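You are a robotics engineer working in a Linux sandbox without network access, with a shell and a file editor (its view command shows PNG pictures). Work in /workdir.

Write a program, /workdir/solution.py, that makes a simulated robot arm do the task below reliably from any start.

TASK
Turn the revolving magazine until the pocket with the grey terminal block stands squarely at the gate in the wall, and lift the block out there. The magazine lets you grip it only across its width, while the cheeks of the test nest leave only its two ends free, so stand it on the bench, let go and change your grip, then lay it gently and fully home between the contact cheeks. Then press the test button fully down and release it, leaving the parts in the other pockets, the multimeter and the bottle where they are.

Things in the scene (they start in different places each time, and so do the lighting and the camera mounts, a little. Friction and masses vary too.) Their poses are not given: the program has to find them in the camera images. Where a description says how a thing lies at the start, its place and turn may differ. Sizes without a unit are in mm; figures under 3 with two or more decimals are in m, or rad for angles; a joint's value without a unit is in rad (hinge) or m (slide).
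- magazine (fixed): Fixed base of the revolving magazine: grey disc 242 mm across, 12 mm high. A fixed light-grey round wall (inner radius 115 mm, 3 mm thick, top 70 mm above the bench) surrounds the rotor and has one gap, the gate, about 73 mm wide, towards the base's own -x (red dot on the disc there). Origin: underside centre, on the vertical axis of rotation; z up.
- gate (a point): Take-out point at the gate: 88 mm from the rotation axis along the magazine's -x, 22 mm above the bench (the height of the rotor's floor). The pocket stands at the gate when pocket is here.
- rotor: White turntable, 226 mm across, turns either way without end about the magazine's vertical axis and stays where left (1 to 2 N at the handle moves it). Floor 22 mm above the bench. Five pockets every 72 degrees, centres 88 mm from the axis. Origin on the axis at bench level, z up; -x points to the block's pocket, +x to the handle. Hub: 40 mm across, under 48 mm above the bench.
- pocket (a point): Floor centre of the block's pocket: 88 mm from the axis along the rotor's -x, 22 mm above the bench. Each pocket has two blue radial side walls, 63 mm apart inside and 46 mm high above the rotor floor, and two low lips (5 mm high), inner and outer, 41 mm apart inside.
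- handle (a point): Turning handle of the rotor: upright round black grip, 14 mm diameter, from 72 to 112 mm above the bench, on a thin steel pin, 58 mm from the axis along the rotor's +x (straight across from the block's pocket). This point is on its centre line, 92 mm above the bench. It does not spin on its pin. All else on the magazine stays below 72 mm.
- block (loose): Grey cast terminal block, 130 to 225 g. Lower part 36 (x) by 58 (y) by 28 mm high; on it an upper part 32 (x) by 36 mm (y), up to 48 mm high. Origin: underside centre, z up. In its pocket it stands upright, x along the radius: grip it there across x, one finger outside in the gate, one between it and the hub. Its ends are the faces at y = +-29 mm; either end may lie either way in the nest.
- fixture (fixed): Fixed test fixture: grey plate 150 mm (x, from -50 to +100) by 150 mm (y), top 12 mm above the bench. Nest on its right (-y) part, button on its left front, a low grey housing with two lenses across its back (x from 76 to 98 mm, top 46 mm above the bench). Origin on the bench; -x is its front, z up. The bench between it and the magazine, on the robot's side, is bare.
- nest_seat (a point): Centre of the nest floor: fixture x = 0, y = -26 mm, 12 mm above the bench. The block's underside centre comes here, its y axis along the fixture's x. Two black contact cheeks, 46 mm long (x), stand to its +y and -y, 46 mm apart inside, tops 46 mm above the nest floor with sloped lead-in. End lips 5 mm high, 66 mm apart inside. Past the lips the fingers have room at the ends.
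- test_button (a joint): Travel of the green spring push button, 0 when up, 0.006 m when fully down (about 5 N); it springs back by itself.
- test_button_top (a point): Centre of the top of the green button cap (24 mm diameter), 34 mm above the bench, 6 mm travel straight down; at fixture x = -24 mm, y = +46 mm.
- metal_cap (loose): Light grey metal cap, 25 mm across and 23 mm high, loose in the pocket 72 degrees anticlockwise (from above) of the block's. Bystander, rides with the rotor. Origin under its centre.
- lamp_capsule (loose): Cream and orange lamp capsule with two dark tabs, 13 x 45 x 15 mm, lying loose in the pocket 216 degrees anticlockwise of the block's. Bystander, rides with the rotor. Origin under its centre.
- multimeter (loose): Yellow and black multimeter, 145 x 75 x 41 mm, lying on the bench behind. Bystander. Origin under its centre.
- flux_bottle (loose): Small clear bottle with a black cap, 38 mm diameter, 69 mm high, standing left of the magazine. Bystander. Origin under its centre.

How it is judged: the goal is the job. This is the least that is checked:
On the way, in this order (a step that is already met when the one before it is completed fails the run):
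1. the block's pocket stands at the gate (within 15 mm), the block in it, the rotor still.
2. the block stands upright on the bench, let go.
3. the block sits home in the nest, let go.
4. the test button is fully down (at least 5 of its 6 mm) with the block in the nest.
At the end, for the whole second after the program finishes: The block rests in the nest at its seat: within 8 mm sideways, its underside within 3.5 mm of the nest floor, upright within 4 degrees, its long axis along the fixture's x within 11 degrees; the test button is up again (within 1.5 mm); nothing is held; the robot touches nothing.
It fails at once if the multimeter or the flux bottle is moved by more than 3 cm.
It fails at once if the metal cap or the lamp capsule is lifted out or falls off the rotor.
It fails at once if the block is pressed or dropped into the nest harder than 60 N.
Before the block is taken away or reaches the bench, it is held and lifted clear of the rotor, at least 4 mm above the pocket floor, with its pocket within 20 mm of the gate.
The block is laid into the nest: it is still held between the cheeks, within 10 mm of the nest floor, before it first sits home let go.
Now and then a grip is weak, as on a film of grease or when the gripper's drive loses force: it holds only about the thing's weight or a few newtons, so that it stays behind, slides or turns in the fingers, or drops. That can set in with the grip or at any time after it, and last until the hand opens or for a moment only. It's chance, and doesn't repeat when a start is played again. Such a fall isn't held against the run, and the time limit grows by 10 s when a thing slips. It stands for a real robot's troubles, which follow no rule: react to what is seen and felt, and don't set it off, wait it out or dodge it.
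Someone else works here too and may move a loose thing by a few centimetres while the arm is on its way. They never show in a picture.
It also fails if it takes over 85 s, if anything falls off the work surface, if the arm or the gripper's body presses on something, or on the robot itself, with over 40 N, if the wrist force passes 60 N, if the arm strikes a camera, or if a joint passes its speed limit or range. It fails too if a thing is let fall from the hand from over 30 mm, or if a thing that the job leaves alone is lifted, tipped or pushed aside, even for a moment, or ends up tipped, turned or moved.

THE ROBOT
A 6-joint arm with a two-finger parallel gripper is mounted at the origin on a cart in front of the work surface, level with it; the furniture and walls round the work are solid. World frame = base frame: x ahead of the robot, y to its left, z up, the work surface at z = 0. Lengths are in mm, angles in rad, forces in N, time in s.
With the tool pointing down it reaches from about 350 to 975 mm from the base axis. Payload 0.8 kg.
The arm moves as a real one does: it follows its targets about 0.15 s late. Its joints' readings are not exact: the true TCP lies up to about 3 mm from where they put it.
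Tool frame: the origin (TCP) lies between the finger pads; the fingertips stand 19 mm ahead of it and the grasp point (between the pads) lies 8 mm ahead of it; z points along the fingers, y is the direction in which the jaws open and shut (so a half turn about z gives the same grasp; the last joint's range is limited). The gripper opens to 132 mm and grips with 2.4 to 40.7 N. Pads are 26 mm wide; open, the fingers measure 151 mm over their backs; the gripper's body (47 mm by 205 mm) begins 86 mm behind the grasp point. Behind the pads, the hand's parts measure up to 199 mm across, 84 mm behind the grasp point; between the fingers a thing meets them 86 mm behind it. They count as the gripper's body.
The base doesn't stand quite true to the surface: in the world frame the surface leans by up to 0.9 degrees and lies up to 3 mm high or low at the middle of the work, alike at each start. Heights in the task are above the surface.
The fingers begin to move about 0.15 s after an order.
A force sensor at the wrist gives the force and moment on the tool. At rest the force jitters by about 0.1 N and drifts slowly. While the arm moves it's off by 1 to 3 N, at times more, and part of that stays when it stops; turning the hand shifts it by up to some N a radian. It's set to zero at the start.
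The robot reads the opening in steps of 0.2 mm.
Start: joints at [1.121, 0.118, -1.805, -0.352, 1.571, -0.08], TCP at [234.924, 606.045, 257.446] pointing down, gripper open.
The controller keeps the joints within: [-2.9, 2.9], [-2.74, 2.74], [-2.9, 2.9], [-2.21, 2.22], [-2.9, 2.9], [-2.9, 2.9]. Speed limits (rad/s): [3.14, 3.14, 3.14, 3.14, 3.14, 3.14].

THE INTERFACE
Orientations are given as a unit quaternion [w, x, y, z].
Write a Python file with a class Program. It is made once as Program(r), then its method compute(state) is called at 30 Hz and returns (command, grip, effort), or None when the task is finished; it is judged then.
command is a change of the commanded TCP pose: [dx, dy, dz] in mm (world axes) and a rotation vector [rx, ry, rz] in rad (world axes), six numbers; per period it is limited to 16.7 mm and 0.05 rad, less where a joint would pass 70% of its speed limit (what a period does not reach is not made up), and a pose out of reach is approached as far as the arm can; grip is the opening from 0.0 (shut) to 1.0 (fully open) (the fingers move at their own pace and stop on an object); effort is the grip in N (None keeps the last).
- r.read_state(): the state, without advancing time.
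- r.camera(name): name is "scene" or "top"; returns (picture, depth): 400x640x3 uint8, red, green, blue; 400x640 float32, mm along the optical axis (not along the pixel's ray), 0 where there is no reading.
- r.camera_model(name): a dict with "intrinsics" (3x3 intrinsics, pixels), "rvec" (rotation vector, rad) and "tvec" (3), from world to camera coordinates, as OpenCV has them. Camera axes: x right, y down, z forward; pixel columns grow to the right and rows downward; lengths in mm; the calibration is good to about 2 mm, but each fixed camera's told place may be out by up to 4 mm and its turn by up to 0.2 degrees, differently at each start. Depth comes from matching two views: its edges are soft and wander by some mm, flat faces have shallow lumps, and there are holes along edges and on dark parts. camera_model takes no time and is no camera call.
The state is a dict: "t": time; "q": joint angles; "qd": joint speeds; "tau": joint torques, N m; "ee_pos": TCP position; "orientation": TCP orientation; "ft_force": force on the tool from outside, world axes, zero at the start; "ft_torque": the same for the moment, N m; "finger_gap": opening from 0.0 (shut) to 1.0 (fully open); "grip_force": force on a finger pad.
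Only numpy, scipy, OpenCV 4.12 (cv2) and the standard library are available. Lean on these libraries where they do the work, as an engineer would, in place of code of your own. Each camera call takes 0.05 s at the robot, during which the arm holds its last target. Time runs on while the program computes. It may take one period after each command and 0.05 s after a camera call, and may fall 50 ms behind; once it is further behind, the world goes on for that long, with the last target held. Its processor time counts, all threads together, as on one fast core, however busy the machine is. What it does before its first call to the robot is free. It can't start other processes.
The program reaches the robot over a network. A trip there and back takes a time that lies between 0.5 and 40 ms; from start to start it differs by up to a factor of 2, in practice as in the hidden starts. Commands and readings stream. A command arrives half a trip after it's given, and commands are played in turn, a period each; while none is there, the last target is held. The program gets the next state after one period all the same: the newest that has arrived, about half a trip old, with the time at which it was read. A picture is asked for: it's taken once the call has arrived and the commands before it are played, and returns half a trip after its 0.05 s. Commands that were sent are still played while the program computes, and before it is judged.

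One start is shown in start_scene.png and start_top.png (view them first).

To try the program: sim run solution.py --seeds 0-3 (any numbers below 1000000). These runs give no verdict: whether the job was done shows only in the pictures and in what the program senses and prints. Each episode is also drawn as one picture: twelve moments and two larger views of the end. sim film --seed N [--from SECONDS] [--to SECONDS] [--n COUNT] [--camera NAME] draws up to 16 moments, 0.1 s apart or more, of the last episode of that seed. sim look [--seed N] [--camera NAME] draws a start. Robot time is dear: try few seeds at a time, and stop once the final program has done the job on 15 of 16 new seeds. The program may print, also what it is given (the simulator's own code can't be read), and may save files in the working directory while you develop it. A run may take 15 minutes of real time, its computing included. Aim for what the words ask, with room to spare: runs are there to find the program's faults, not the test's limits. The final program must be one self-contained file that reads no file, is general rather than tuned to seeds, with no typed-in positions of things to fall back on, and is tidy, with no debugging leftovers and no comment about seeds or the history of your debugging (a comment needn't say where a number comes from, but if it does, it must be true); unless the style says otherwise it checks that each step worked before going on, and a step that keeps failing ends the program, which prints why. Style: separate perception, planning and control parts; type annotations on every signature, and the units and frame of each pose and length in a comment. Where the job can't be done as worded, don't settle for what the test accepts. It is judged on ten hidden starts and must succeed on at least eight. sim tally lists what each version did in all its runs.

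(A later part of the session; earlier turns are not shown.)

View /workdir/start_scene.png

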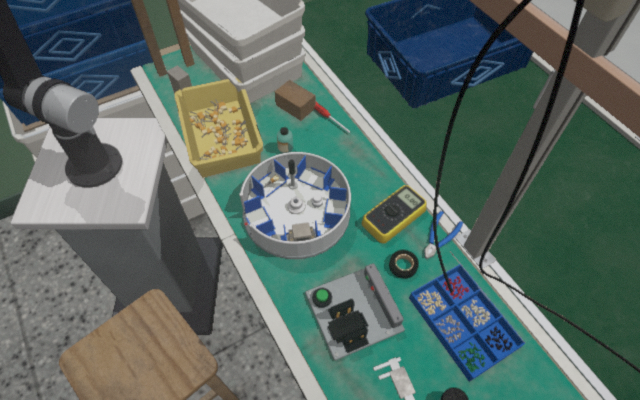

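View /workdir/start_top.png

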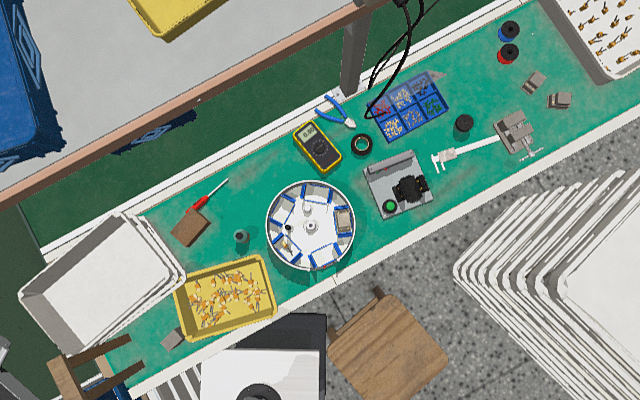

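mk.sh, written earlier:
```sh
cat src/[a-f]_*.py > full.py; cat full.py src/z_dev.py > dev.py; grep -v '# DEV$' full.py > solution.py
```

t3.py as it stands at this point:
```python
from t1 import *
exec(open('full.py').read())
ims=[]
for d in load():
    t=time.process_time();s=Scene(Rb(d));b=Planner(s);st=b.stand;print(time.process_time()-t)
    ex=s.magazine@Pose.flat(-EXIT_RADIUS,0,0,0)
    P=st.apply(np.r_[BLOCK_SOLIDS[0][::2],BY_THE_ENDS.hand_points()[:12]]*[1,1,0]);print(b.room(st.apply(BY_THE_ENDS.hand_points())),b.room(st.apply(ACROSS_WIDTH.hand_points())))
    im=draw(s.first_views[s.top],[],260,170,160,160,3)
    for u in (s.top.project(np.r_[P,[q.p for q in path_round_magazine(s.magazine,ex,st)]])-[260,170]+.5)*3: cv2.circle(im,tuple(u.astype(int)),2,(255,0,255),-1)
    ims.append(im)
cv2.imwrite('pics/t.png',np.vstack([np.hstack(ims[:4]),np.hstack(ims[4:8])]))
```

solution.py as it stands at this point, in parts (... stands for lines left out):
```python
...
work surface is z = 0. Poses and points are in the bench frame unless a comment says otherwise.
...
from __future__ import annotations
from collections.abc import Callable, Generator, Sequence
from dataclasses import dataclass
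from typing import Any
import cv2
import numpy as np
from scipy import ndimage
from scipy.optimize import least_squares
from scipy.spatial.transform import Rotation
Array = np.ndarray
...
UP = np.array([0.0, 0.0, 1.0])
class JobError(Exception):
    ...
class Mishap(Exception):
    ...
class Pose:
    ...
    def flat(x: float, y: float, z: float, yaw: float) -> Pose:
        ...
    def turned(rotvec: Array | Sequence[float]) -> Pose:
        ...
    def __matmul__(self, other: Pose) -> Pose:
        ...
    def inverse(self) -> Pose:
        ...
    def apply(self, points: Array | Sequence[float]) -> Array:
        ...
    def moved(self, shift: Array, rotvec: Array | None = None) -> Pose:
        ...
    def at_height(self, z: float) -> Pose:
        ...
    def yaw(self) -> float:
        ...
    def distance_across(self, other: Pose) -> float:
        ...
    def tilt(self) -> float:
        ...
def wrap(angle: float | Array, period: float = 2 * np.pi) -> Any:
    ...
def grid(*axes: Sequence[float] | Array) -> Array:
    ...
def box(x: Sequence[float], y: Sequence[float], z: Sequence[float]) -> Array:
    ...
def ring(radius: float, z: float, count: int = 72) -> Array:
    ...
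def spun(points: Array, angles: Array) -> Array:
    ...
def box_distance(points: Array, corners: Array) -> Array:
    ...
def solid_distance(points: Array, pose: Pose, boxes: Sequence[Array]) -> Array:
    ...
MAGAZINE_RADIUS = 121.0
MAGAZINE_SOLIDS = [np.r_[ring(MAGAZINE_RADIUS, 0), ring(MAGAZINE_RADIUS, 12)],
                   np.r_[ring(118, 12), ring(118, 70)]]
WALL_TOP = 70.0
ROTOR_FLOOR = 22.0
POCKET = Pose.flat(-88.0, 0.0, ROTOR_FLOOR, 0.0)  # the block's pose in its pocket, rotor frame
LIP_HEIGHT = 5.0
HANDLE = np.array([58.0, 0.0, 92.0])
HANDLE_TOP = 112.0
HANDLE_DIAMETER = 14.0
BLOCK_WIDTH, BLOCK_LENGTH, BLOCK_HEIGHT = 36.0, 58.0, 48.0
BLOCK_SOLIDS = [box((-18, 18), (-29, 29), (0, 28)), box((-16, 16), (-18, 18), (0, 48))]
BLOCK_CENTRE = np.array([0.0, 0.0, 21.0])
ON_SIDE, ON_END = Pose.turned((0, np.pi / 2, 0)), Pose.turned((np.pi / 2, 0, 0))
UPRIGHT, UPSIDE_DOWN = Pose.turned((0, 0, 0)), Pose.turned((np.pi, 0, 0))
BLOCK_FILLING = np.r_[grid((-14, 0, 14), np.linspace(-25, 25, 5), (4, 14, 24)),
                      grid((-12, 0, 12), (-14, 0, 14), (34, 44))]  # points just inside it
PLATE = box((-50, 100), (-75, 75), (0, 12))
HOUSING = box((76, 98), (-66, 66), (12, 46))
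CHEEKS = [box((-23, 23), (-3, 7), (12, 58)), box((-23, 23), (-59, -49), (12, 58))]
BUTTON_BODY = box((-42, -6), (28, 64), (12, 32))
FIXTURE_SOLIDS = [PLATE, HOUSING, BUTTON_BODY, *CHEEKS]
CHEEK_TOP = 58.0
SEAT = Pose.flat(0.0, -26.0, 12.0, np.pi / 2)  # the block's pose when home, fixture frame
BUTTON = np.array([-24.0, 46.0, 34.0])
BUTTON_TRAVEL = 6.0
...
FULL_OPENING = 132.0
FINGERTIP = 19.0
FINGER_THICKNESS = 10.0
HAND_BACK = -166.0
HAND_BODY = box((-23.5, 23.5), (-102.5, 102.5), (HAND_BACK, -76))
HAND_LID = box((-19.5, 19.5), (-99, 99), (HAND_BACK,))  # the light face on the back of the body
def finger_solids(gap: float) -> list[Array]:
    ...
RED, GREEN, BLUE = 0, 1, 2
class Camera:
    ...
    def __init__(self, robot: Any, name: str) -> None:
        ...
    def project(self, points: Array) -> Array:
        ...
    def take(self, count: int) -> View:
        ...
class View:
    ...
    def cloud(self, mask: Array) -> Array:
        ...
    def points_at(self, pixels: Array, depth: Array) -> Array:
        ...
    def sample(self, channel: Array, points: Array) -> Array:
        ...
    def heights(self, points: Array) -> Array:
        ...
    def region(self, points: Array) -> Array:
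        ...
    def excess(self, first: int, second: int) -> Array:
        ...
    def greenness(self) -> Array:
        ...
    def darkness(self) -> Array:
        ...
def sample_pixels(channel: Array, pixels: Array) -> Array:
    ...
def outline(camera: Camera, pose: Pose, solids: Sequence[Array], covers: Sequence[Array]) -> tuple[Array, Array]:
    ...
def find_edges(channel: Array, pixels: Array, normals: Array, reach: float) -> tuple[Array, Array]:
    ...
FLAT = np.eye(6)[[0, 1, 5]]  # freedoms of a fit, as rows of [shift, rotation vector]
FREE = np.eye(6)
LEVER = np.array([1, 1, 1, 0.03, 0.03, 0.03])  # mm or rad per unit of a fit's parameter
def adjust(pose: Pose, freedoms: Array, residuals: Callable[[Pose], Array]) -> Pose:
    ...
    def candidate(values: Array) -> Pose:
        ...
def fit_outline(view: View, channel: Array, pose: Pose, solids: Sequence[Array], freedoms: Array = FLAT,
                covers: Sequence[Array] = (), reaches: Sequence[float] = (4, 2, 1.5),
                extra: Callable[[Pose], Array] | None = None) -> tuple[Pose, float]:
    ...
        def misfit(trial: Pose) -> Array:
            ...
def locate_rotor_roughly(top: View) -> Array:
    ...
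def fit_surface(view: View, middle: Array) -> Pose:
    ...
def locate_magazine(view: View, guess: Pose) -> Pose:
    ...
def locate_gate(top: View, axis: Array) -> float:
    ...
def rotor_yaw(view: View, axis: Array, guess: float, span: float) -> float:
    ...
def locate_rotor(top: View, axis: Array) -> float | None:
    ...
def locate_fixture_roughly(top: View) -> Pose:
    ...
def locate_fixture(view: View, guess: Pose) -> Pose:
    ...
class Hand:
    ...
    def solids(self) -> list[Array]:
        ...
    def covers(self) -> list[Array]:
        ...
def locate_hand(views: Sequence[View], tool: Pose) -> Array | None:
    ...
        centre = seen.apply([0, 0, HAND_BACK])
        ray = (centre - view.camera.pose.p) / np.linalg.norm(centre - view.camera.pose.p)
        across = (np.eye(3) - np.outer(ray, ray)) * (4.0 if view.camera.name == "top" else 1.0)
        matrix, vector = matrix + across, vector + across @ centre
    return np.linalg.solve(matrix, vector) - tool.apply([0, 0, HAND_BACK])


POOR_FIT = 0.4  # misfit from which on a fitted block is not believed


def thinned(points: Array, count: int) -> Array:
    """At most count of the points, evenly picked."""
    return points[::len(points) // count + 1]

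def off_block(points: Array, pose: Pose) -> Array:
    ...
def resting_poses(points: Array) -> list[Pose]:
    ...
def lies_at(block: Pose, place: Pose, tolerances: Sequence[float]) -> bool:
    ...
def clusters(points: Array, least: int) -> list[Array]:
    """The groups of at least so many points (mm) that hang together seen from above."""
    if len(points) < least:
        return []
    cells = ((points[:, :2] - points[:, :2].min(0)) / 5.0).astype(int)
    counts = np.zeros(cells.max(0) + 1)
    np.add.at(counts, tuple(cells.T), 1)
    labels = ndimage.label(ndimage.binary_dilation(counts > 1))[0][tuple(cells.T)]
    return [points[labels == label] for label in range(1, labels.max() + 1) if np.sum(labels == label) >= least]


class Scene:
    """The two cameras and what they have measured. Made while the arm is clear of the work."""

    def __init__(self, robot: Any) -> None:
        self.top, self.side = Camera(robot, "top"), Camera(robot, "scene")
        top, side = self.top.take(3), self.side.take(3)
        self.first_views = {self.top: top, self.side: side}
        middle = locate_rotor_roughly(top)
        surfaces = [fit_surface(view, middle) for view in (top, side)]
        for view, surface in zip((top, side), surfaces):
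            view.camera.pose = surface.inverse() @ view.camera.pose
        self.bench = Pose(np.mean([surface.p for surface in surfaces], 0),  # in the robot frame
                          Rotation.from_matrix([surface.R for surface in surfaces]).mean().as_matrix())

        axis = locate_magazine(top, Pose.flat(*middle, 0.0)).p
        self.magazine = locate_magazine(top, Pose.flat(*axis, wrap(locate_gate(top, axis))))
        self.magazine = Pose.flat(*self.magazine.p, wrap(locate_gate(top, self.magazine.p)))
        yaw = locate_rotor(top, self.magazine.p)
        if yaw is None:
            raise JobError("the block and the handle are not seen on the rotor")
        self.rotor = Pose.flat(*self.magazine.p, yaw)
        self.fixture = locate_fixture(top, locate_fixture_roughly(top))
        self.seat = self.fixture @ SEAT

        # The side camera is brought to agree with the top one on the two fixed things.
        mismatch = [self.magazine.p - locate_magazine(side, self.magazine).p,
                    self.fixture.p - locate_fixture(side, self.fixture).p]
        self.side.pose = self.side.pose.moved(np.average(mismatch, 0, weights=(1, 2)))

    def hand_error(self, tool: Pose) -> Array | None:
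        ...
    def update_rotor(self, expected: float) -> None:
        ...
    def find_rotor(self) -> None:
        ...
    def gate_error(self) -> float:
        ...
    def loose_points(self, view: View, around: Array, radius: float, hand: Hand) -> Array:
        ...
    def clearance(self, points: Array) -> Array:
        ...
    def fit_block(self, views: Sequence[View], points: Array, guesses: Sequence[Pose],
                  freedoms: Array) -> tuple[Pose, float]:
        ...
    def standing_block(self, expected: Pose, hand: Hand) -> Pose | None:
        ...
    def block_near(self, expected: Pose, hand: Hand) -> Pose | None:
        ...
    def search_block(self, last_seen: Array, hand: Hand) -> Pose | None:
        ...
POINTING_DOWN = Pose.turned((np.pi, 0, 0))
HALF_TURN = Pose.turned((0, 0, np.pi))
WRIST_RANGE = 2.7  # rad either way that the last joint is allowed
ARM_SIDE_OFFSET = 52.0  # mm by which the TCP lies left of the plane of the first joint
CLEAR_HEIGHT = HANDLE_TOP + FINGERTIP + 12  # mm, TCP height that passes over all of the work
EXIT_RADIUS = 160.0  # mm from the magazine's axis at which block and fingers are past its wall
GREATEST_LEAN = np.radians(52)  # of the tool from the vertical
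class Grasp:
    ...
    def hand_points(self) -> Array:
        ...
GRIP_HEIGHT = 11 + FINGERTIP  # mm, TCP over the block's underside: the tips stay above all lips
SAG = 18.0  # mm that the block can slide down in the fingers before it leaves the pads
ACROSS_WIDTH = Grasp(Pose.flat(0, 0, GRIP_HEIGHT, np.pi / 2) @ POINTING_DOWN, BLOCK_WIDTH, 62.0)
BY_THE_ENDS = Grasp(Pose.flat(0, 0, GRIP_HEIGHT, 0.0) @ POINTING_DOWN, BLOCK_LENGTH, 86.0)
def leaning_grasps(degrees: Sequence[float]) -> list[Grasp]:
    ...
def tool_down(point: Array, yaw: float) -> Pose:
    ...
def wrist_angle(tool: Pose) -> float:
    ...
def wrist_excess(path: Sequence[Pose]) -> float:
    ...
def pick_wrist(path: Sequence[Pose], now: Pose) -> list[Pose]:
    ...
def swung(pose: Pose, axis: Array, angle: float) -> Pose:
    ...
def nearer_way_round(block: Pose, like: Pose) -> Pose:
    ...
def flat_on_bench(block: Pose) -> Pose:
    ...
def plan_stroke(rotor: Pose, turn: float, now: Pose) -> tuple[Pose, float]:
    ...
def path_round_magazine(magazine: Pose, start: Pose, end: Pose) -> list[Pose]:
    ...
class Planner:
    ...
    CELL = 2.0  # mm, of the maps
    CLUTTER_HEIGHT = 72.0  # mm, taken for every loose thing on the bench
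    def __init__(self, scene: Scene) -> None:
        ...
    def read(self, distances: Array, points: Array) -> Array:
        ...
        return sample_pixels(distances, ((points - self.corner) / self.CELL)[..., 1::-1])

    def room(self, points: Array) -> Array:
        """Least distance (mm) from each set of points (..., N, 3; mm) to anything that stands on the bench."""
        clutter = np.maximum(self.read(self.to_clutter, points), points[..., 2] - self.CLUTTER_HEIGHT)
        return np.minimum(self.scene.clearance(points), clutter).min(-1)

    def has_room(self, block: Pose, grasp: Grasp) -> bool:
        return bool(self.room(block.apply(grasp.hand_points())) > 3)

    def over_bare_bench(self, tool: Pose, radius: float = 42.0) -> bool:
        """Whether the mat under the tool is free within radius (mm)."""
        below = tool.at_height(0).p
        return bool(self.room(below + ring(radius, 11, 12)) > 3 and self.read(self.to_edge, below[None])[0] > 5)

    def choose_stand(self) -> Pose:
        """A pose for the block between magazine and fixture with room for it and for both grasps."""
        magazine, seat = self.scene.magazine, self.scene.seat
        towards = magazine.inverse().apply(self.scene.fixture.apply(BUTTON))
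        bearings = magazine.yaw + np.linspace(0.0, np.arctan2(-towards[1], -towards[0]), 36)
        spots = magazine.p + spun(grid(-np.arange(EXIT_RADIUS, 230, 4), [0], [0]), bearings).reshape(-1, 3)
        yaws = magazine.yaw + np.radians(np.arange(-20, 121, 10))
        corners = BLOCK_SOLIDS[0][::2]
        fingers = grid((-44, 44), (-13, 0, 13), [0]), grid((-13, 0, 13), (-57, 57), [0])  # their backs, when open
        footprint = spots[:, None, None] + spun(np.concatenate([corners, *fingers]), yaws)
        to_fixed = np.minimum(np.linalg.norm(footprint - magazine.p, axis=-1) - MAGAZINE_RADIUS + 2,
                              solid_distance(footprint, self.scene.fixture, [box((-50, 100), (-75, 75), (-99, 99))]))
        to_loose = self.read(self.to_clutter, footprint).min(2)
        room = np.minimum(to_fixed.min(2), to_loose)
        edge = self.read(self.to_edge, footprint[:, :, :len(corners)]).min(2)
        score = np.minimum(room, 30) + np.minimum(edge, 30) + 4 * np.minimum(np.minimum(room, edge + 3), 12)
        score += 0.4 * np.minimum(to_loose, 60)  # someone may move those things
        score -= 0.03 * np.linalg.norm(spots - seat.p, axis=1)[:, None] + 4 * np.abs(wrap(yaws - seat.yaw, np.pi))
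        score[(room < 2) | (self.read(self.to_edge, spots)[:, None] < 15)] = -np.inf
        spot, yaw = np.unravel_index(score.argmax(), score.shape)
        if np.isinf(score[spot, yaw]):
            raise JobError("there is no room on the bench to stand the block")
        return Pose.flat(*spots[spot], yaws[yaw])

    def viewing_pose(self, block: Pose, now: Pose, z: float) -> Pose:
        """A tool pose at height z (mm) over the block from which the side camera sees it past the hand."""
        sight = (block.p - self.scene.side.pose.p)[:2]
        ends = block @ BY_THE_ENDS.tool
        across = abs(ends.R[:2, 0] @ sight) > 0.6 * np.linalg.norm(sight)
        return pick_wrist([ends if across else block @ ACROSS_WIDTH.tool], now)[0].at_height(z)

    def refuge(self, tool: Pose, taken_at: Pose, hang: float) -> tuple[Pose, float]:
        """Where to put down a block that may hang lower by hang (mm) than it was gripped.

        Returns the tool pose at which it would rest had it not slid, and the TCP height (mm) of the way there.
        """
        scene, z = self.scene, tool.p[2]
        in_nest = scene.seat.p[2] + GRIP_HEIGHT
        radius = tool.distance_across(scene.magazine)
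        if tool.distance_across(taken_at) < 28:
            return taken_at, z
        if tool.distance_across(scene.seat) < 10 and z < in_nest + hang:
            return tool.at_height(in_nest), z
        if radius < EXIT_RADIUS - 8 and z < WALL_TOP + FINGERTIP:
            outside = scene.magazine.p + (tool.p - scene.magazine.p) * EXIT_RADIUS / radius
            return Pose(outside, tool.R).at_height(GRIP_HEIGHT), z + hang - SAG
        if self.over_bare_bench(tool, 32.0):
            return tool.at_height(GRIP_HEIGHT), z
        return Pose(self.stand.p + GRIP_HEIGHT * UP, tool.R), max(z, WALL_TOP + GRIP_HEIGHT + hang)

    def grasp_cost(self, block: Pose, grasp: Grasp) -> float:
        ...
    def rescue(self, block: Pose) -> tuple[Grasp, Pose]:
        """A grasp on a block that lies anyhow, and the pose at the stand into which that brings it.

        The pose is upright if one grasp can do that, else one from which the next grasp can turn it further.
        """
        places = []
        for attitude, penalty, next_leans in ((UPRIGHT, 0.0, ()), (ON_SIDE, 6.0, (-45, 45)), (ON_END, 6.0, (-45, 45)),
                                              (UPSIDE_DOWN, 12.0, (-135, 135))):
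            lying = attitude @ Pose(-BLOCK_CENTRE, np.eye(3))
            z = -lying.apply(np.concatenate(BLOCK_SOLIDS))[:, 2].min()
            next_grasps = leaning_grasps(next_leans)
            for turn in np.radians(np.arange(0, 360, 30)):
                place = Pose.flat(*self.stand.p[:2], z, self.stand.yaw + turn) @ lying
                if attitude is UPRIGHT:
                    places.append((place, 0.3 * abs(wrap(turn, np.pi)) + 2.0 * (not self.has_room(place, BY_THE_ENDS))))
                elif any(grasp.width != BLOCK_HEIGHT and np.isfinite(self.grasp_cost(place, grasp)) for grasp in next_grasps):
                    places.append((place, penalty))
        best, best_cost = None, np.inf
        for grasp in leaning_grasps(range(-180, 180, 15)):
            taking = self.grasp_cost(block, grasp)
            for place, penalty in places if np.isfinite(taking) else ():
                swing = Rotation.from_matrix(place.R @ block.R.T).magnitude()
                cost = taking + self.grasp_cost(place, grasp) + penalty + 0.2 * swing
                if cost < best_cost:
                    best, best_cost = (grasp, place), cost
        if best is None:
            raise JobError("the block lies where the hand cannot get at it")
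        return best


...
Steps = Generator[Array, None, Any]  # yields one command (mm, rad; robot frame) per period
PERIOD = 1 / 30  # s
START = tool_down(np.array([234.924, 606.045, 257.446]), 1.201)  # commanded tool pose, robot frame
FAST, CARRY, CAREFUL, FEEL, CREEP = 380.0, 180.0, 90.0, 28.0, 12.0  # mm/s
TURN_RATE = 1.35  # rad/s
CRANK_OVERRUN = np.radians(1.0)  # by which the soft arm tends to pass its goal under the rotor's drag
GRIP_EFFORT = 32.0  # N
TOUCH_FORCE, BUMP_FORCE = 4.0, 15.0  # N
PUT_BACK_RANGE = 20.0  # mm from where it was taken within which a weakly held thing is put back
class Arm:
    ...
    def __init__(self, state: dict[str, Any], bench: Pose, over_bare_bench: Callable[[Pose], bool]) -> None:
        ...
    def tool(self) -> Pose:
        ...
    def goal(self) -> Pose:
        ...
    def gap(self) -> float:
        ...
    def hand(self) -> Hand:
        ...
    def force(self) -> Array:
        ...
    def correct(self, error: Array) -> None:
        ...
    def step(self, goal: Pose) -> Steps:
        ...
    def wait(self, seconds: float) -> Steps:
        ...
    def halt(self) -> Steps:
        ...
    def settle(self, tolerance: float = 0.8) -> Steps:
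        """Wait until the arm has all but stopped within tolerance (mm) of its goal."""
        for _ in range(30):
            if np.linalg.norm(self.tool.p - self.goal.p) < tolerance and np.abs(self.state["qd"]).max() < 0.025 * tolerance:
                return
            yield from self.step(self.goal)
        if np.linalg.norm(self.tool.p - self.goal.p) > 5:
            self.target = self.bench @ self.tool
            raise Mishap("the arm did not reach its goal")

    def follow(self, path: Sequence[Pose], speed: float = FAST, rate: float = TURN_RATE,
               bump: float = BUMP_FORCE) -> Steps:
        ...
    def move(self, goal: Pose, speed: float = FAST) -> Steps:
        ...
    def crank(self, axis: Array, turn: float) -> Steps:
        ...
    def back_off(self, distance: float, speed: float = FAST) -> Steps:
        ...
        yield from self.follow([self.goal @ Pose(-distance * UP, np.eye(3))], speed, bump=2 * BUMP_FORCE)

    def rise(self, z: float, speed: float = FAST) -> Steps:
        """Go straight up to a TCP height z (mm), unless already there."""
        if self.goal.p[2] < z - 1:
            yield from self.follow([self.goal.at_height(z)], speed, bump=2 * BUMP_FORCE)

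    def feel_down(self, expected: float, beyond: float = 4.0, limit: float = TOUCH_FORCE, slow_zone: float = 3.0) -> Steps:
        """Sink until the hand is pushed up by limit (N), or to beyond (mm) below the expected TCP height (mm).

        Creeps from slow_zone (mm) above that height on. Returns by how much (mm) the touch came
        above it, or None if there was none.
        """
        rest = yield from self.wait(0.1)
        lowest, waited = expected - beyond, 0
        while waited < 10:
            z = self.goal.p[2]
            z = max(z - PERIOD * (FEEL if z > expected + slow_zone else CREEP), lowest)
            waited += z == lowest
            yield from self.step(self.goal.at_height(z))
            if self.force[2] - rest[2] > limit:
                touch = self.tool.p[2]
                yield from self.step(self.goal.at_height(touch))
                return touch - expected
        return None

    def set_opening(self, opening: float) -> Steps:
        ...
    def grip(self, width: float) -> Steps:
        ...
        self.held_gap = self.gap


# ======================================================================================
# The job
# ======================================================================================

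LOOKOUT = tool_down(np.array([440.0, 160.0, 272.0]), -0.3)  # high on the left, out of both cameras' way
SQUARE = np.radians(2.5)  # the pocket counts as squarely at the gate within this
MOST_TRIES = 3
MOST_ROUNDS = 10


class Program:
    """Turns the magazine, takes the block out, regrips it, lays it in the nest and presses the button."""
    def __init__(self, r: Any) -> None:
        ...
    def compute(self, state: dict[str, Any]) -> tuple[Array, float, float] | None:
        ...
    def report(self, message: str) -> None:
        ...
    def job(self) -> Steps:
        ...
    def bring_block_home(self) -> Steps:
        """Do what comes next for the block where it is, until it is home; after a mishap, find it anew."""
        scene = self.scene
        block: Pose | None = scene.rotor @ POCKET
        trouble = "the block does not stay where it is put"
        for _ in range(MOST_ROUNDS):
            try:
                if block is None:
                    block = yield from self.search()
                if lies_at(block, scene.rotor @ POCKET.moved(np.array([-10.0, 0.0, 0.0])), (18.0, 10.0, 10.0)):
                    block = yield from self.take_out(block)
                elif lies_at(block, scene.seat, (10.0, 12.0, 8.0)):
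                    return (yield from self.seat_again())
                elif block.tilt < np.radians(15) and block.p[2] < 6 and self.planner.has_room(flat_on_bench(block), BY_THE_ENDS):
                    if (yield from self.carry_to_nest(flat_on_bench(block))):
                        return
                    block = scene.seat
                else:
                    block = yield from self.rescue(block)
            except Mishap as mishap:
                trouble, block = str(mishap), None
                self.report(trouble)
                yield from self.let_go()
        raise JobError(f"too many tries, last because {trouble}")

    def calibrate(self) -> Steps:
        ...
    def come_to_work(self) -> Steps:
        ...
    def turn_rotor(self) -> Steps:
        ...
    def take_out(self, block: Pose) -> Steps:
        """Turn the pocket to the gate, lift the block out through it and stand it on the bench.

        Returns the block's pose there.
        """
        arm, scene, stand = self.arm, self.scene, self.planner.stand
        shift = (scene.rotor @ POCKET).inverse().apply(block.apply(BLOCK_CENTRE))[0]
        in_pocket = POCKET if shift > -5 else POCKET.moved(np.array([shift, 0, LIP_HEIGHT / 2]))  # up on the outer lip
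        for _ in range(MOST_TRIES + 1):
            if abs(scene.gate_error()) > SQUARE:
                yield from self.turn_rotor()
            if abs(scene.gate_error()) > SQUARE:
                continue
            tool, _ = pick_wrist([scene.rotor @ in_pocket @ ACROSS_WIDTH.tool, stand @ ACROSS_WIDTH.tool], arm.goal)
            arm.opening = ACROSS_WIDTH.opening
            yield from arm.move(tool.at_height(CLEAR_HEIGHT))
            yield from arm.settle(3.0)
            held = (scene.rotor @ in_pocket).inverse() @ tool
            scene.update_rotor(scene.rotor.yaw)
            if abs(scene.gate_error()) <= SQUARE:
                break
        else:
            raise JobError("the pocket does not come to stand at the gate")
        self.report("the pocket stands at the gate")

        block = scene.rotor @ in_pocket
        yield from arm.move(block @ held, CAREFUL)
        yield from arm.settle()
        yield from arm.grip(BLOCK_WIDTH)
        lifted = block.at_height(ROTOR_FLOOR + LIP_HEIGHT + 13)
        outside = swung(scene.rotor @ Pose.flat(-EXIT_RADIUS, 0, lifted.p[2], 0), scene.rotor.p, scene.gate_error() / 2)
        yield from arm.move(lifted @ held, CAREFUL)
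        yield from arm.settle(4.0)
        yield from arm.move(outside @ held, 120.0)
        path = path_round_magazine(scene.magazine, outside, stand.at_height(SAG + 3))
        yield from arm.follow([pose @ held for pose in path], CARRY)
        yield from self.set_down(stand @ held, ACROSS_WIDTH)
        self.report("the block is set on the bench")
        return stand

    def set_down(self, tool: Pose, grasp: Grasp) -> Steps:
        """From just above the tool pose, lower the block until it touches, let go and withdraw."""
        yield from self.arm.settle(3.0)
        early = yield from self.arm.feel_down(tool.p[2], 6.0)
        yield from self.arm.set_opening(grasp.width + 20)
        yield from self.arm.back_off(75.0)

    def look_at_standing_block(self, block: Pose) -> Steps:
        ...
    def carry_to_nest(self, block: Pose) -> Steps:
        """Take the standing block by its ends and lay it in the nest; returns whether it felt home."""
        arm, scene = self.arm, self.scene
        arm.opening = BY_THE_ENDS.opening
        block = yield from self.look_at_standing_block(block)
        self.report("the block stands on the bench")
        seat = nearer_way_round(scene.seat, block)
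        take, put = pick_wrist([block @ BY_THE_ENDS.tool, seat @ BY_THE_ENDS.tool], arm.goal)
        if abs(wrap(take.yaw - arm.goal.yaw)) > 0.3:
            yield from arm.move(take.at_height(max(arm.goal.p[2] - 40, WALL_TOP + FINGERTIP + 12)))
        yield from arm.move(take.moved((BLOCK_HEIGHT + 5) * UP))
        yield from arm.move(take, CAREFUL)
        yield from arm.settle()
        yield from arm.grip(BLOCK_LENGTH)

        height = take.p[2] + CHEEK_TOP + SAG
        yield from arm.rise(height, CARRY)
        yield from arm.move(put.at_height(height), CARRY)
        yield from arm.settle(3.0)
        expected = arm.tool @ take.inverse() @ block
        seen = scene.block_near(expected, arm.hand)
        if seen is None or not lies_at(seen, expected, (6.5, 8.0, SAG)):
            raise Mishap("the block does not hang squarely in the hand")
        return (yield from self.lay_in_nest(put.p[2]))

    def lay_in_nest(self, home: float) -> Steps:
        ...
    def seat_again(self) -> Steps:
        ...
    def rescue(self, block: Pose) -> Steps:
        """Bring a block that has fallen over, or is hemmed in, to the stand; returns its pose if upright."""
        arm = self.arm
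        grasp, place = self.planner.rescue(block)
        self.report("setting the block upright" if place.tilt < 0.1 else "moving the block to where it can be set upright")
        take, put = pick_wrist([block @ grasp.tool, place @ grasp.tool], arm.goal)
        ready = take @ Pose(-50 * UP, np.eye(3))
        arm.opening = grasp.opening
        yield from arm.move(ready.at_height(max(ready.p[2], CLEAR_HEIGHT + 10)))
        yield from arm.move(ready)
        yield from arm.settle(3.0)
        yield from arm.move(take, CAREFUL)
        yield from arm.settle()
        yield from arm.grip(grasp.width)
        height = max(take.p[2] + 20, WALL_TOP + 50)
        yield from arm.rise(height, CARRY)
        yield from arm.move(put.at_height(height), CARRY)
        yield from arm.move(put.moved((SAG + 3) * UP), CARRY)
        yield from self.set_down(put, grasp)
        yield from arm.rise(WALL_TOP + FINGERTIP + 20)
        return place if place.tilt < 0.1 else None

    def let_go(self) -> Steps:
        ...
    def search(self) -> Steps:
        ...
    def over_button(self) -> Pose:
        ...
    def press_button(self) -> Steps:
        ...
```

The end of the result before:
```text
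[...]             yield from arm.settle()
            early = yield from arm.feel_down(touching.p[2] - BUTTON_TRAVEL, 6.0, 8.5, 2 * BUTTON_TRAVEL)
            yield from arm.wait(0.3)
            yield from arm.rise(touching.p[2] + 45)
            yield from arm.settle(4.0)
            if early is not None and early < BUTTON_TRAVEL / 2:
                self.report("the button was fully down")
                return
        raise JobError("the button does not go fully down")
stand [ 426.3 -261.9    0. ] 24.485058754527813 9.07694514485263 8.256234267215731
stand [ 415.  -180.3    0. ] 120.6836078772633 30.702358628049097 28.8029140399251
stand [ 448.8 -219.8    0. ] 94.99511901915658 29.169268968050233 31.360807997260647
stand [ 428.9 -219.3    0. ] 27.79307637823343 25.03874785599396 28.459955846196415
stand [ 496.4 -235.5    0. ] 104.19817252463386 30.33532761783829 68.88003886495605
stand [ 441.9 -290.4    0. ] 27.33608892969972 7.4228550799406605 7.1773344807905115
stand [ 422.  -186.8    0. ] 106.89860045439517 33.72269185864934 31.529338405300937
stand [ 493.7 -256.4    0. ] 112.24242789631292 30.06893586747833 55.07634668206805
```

```bash
cd /workdir; python3 - <<'E'
def sub(f,*prs):
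    s=open(f).read()
    for a,b in prs:
        assert a in s,(f,a)
        s=s.replace(a,b)
    open(f,'w').write(s)
sub('src/c_scene.py',("POOR_FIT = 0.4 ","POOR_FIT = 0.46 "),
('''    """The two cameras and what they have measured. Made while the arm is clear of the work."""
''','''    """The two cameras and what they have measured. Made while the arm is clear of the work.

    bench is a pose in the robot frame; magazine, rotor, fixture and seat are poses in the bench frame (mm).
    """
'''),("0),  # in the robot frame","0),"))
sub('src/d_plan.py',
('''        """A pose for the block between magazine and fixture with room for it and for both grasps."""''',
'''        """A pose for the block on the mat with room for it and for both grasps.

        It lies between the gate and the fixture, or on the gate's other side if that is too narrow.
        """'''),
('''        bearings = magazine.yaw + np.linspace(0.0, np.arctan2(-towards[1], -towards[0]), 36)
        spots = magazine.p + spun(grid(-np.arange(EXIT_RADIUS, 230, 4), [0], [0]), bearings).reshape(-1, 3)
''','''        shares = np.r_[np.linspace(-0.5, -0.1, 6), np.linspace(0.0, 1.0, 36)]  # of the way round to the fixture
        radii = np.arange(EXIT_RADIUS, 230, 4)
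        bearings = magazine.yaw + shares * np.arctan2(-towards[1], -towards[0])
        spots = magazine.p + spun(grid(-radii, [0], [0]), bearings).reshape(-1, 3)
'''),
('''        score[(room < 2)''','''        score -= 70 * np.repeat(shares < 0, len(radii))[:, None]
        score[(room < 2)'''),
('''    def refuge(''','''    def carry_height(self, start: Pose, end: Pose) -> float:
        """Height (mm) of the block's underside for a straight carry, allowing for its sliding in the fingers."""
        nearest = np.linalg.norm((np.linspace(start.p, end.p, 20) - self.scene.magazine.p)[:, :2], axis=1).min()
        return (WALL_TOP if nearest < MAGAZINE_RADIUS + BLOCK_LENGTH / 2 else CHEEK_TOP) + SAG

    def refuge('''),
('''                    places.append((place, 0.3 * abs(wrap(turn, np.pi)) + 2.0 * (not self.has_room(place, BY_THE_ENDS))))
                elif any(grasp.width != BLOCK_HEIGHT and np.isfinite(self.grasp_cost(place, grasp)) for grasp in next_grasps):
''','''                    hemmed_in = not self.has_room(place, BY_THE_ENDS)
                    places.append((place, 0.3 * abs(wrap(turn, np.pi)) + 2.0 * hemmed_in))
                elif any(np.isfinite(self.grasp_cost(place, grasp)) for grasp in next_grasps):
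'''),
("next_grasps = leaning_grasps(next_leans)","next_grasps = [grasp for grasp in leaning_grasps(next_leans) if grasp.width != BLOCK_HEIGHT]"),
('''    def has_room(self, block: Pose, grasp: Grasp) -> bool:
''','''    def has_room(self, block: Pose, grasp: Grasp) -> bool:
        """Whether the open hand fits round a block at this pose."""
'''),
('''    def over_bare_bench(''','''    def stands_free(self, block: Pose) -> bool:
        """Whether the block stands upright on the bench where it can be taken by its ends."""
        return block.tilt < np.radians(15) and block.p[2] < 6 and self.has_room(flat_on_bench(block), BY_THE_ENDS)

    def over_bare_bench('''))
sub('src/e_ctl.py',("    def feel_down(self, expected: float, beyond: float = 4.0, limit: float = TOUCH_FORCE, slow_zone: float = 3.0) -> Steps:","    def feel_down(self, expected: float, beyond: float = 4.0, limit: float = TOUCH_FORCE,\n                  slow_zone: float = 3.0) -> Steps:"),
("            if np.linalg.norm(self.tool.p - self.goal.p) < tolerance and np.abs(self.state[\"qd\"]).max() < 0.025 * tolerance:","            slow = np.abs(self.state[\"qd\"]).max() < 0.025 * tolerance\n            if slow and np.linalg.norm(self.tool.p - self.goal.p) < tolerance:"))
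sub('src/f_job.py',
("elif block.tilt < np.radians(15) and block.p[2] < 6 and self.planner.has_room(flat_on_bench(block), BY_THE_ENDS):","elif self.planner.stands_free(block):"),
("height = take.p[2] + CHEEK_TOP + SAG","height = take.p[2] + self.planner.carry_height(block, seat)"),
('''        early = yield from self.arm.feel_down(tool.p[2], 6.0)
        print("  touch", early)  # DEV
''','''        yield from self.arm.feel_down(tool.p[2], 6.0)
'''),
('''        self.report("setting the block upright" if place.tilt < 0.1 else "moving the block to where it can be set upright")''','''        upright = place.tilt < 0.1
        self.report("setting the block upright" if upright else "moving the block to where it can be set upright")'''),
("return place if place.tilt < 0.1 else None","return place if upright else None"),
("        outside = swung(scene.rotor @ Pose.flat(-EXIT_RADIUS, 0, lifted.p[2], 0), scene.rotor.p, scene.gate_error() / 2)\n","        way_out = swung(scene.rotor, scene.rotor.p, scene.gate_error() / 2)  # between pocket's line and gate's\n        outside = way_out @ Pose.flat(-EXIT_RADIUS, 0, lifted.p[2], 0)\n"),
("# high on the left, out of both cameras' way","# tool pose high on the left, out of the cameras' way"),
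("  # the pocket counts","  # rad; the pocket counts"))
E
sh mk.sh; awk 'length>120{print FNR}' solution.py; wc -l solution.py src/*
cat full.py > survey.py; cat >> survey.py <<'E'
class Program:
    def __init__(s,r):
        np.set_printoptions(precision=0,suppress=True)
        c=Scene(r);p=Planner(c);v=c.first_views[c.side];m=locate_magazine(v,c.magazine);f=locate_fixture(v,c.fixture)
        print('R mag',c.magazine.p[:2],'gate %.0f turn %.0f d %.1f'%tuple(np.degrees([c.magazine.yaw,c.gate_error(),rotor_yaw(v,c.magazine.p,c.rotor.yaw,.3)-c.rotor.yaw])),'fix',c.fixture.p[:2],'%.0f'%np.degrees(c.fixture.yaw),'res %.1f %.1f'%(m.distance_across(c.magazine),f.distance_across(c.fixture)),'free',p.stands_free(p.stand),'%.1f'%p.room(p.stand.apply(ACROSS_WIDTH.hand_points())),'h',p.carry_height(p.stand,c.seat))
        t=c.first_views[c.top];im=cv2.resize(t.image[130:310,230:460,::-1].clip(0,255).astype(np.uint8),None,fx=1.3,fy=1.3)
        for P,col in((p.stand.apply(BLOCK_SOLIDS[0][::2]),(255,0,255)),(np.array([c.rotor.apply(POCKET.p+48*UP),c.magazine.apply([-128,0,0]),c.seat.p]),(0,0,255))):
            for u in (c.top.project(P)-[230,130])*1.3: cv2.circle(im,tuple(u.astype(int)),2,col,-1)
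        cv2.imwrite('data/s%.3f.png'%abs(r.camera_model('top')['tvec'][0]),im)
    def compute(s,st): return None
E
sim run survey.py --seeds 100-129 | grep -E "R mag|stand \[|Error|error" | paste - - | cut -c1-230
python3 -c "
import cv2,glob,numpy as np
I=[cv2.imread(f) for f in glob.glob('data/s*.png')];I+=[I[0]*0]*(30-len(I));cv2.imwrite('pics/t.png',np.vstack([np.hstack(I[i:i+6]) for i in range(0,30,6)]))"
```

View /workdir/pics/t.png

```text
  1400 solution.py
   170 src/a_head.py
   276 src/b_perc.py
   212 src/c_scene.py
   246 src/d_plan.py
   183 src/e_ctl.py
   323 src/f_job.py
    45 src/z_dev.py
  2855 total
    stand [ 454. -240.    0.] 116.2381281932075 30.7533745866711 35.78708033186738	    R mag [590. -63.] gate -4 turn 61 d -0.4 fix [ 525. -372.] 25 res 0.5 0.3 free True 11.0 h 76.0
    stand [ 457. -246.    0.] 107.08390420824904 19.047555411680577 28.741133018448952	    R mag [544. -83.] gate 27 turn 56 d 0.0 fix [ 523. -370.] 29 res 1.3 0.7 free True 11.0 h 76.0
    stand [ 446. -212.    0.] 94.77347966048805 25.79526272118642 30.450172648203655	    R mag [558. -60.] gate 5 turn 162 d 0.4 fix [ 535. -337.] 19 res 0.3 0.2 free True 11.0 h 76.0
    stand [ 495. -249.    0.] 137.49912529611467 30.547953977908833 55.631569455173	    R mag [562. -39.] gate 17 turn 40 d 0.4 fix [ 575. -380.] 43 res 0.8 0.3 free True 11.0 h 76.0
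    stand [ 475. -233.    0.] 119.29973895343599 30.198308058239206 58.14705975376447	    R mag [590. -36.] gate 19 turn 112 d 0.4 fix [ 545. -365.] 28 res 0.8 0.4 free True 11.0 h 76.0
    stand [ 462. -211.    0.] 121.41001397366784 30.64958136614655 47.944533492894394	    R mag [585. -29.] gate 11 turn 168 d 0.4 fix [ 516. -352.] 27 res 1.3 0.5 free True 11.0 h 76.0
    stand [ 428. -170.    0.] 112.85202930567468 30.344822796185554 45.61328267114092	    R mag [598. -44.] gate 3 turn 127 d 0.0 fix [ 485. -310.] 27 res 1.2 0.7 free True 11.0 h 76.0
    stand [ 450. -222.    0.] 111.91590028718959 32.09729850990669 36.297373562858176	    R mag [563. -52.] gate 2 turn 54 d 0.0 fix [ 533. -351.] 23 res 0.6 0.3 free True 11.0 h 76.0
    stand [ 484. -271.    0.] 126.35089848547932 31.299964238455345 43.41991049123729	    R mag [559. -64.] gate 6 turn 66 d -0.4 fix [ 553. -410.] 40 res 1.0 0.6 free True 11.0 h 76.0
    stand [ 488. -253.    0.] 125.61612405066025 31.37944319518465 59.775509149344145	    R mag [575. -50.] gate 6 turn 179 d 0.0 fix [ 564. -384.] 37 res 0.8 0.4 free True 11.0 h 76.0
    stand [ 441. -220.    0.] 91.60236784065512 29.20176659851893 32.83528240925938	    R mag [565. -73.] gate 12 turn 121 d 0.0 fix [ 518. -349.] 38 res 0.7 0.4 free True 11.0 h 76.0
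    stand [ 433. -204.    0.] 106.73690449087765 30.145371659292636 30.435822640937108	    R mag [572. -55.] gate 17 turn 164 d 0.4 fix [ 518. -336.] 21 res 0.9 0.5 free True 11.0 h 76.0
    stand [ 445. -215.    0.] 115.1415679182473 30.09689415444774 33.44545888067988	    R mag [557. -40.] gate -5 turn -110 d 0.0 fix [ 517. -350.] 37 res 0.6 0.3 free True 11.0 h 76.0
    stand [ 470. -283.    0.] 115.19041992297531 10.933555234814065 19.159059406964317	    R mag [ 504. -115.] gate 15 turn -84 d 0.0 fix [ 547. -391.] 36 res 1.1 0.5 free True 8.1 h 76.0
    stand [ 441. -229.    0.] 101.01065174805696 29.46644311037653 30.370578479829483	    R mag [550. -66.] gate 21 turn 88 d 0.0 fix [ 524. -354.] 37 res 1.6 0.8 free True 11.0 h 76.0
    stand [ 473. -278.    0.] 126.70765086819833 32.58857238643782 30.80416609612932	    R mag [567. -89.] gate 7 turn 166 d 0.8 fix [ 566. -399.] 42 res 2.0 1.0 free True 11.0 h 76.0
    stand [ 481. -255.    0.] 126.95928076732342 30.240078681636987 47.32114749307344	    R mag [558. -40.] gate 27 turn 167 d 0.4 fix [ 555. -387.] 38 res 1.8 0.9 free True 11.0 h 76.0
    stand [ 422. -187.    0.] 107.11858971440346 30.730887374471564 30.078928664357804	    R mag [557. -34.] gate 27 turn 41 d 0.4 fix [ 500. -318.] 28 res 1.3 0.6 free True 11.0 h 76.0
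    stand [ 453. -230.    0.] 111.68667582853544 31.325493722261594 37.48288530018999	    R mag [567. -56.] gate 2 turn 56 d 0.0 fix [ 571. -346.] 21 res 1.7 0.9 free True 11.0 h 76.0
    stand [ 515. -241.    0.] 122.70398027558016 31.01024987969447 81.17406986037074	    R mag [555. -37.] gate 13 turn 154 d 0.4 fix [ 584. -375.] 28 res 2.1 0.9 free True 11.0 h 76.0
    stand [ 467. -259.    0.] 103.24333199521031 25.78662728231521 33.99230032271743	    R mag [532. -83.] gate 3 turn -87 d 0.0 fix [ 557. -379.] 26 res 0.5 0.3 free True 11.0 h 76.0
    stand [ 458. -253.    0.] 124.43487196469452 31.120483577759217 33.59634706454658	    R mag [559. -71.] gate 14 turn -147 d 0.0 fix [ 539. -380.] 31 res 1.1 0.4 free True 11.0 h 76.0
    stand [ 481. -261.    0.] 115.69967791909865 30.81071949338599 49.506052456360614	    R mag [552. -48.] gate 16 turn 40 d 0.4 fix [ 543. -399.] 29 res 1.5 0.8 free True 11.0 h 76.0
    stand [ 448. -214.    0.] 132.56811530316233 31.62758987469965 33.15215091619089	    R mag [600. -61.] gate 13 turn -176 d 0.0 fix [ 539. -335.] 38 res 1.2 0.6 free True 11.0 h 76.0
    stand [ 463. -220.    0.] 110.01165085511718 30.609760204521933 43.00661116764996	    R mag [580. -52.] gate 20 turn 154 d 0.0 fix [ 555. -343.] 24 res 2.2 1.0 free True 11.0 h 76.0
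    stand [ 432. -214.    0.] 120.428222238731 33.12584504148964 30.494218765793658	    R mag [575. -57.] gate 0 turn 72 d 0.0 fix [ 504. -348.] 29 res 2.4 1.2 free True 11.0 h 76.0
    stand [ 431. -194.    0.] 98.26032039779179 29.22345677920589 30.89326337828917	    R mag [552. -40.] gate 28 turn 52 d 0.0 fix [ 516. -317.] 41 res 0.5 0.3 free True 11.0 h 76.0
    stand [ 494. -251.    0.] 118.82705881105008 33.07855652900764 60.65006424663223	    R mag [571. -36.] gate 9 turn -114 d 0.0 fix [ 545. -398.] 31 res 1.5 0.8 free True 11.0 h 76.0
    stand [ 463. -239.    0.] 128.10793162576977 30.71293115726337 41.78328421916929	    R mag [583. -64.] gate 8 turn 80 d 0.0 fix [ 573. -342.] 43 res 1.6 0.8 free True 11.0 h 76.0
    stand [ 450. -234.    0.] 94.91311567348902 31.16714980486796 29.485578849594468	    R mag [568. -78.] gate 25 turn -139 d 0.0 fix [ 550. -354.] 26 res 1.8 0.8 free True 11.0 h 76.0
```

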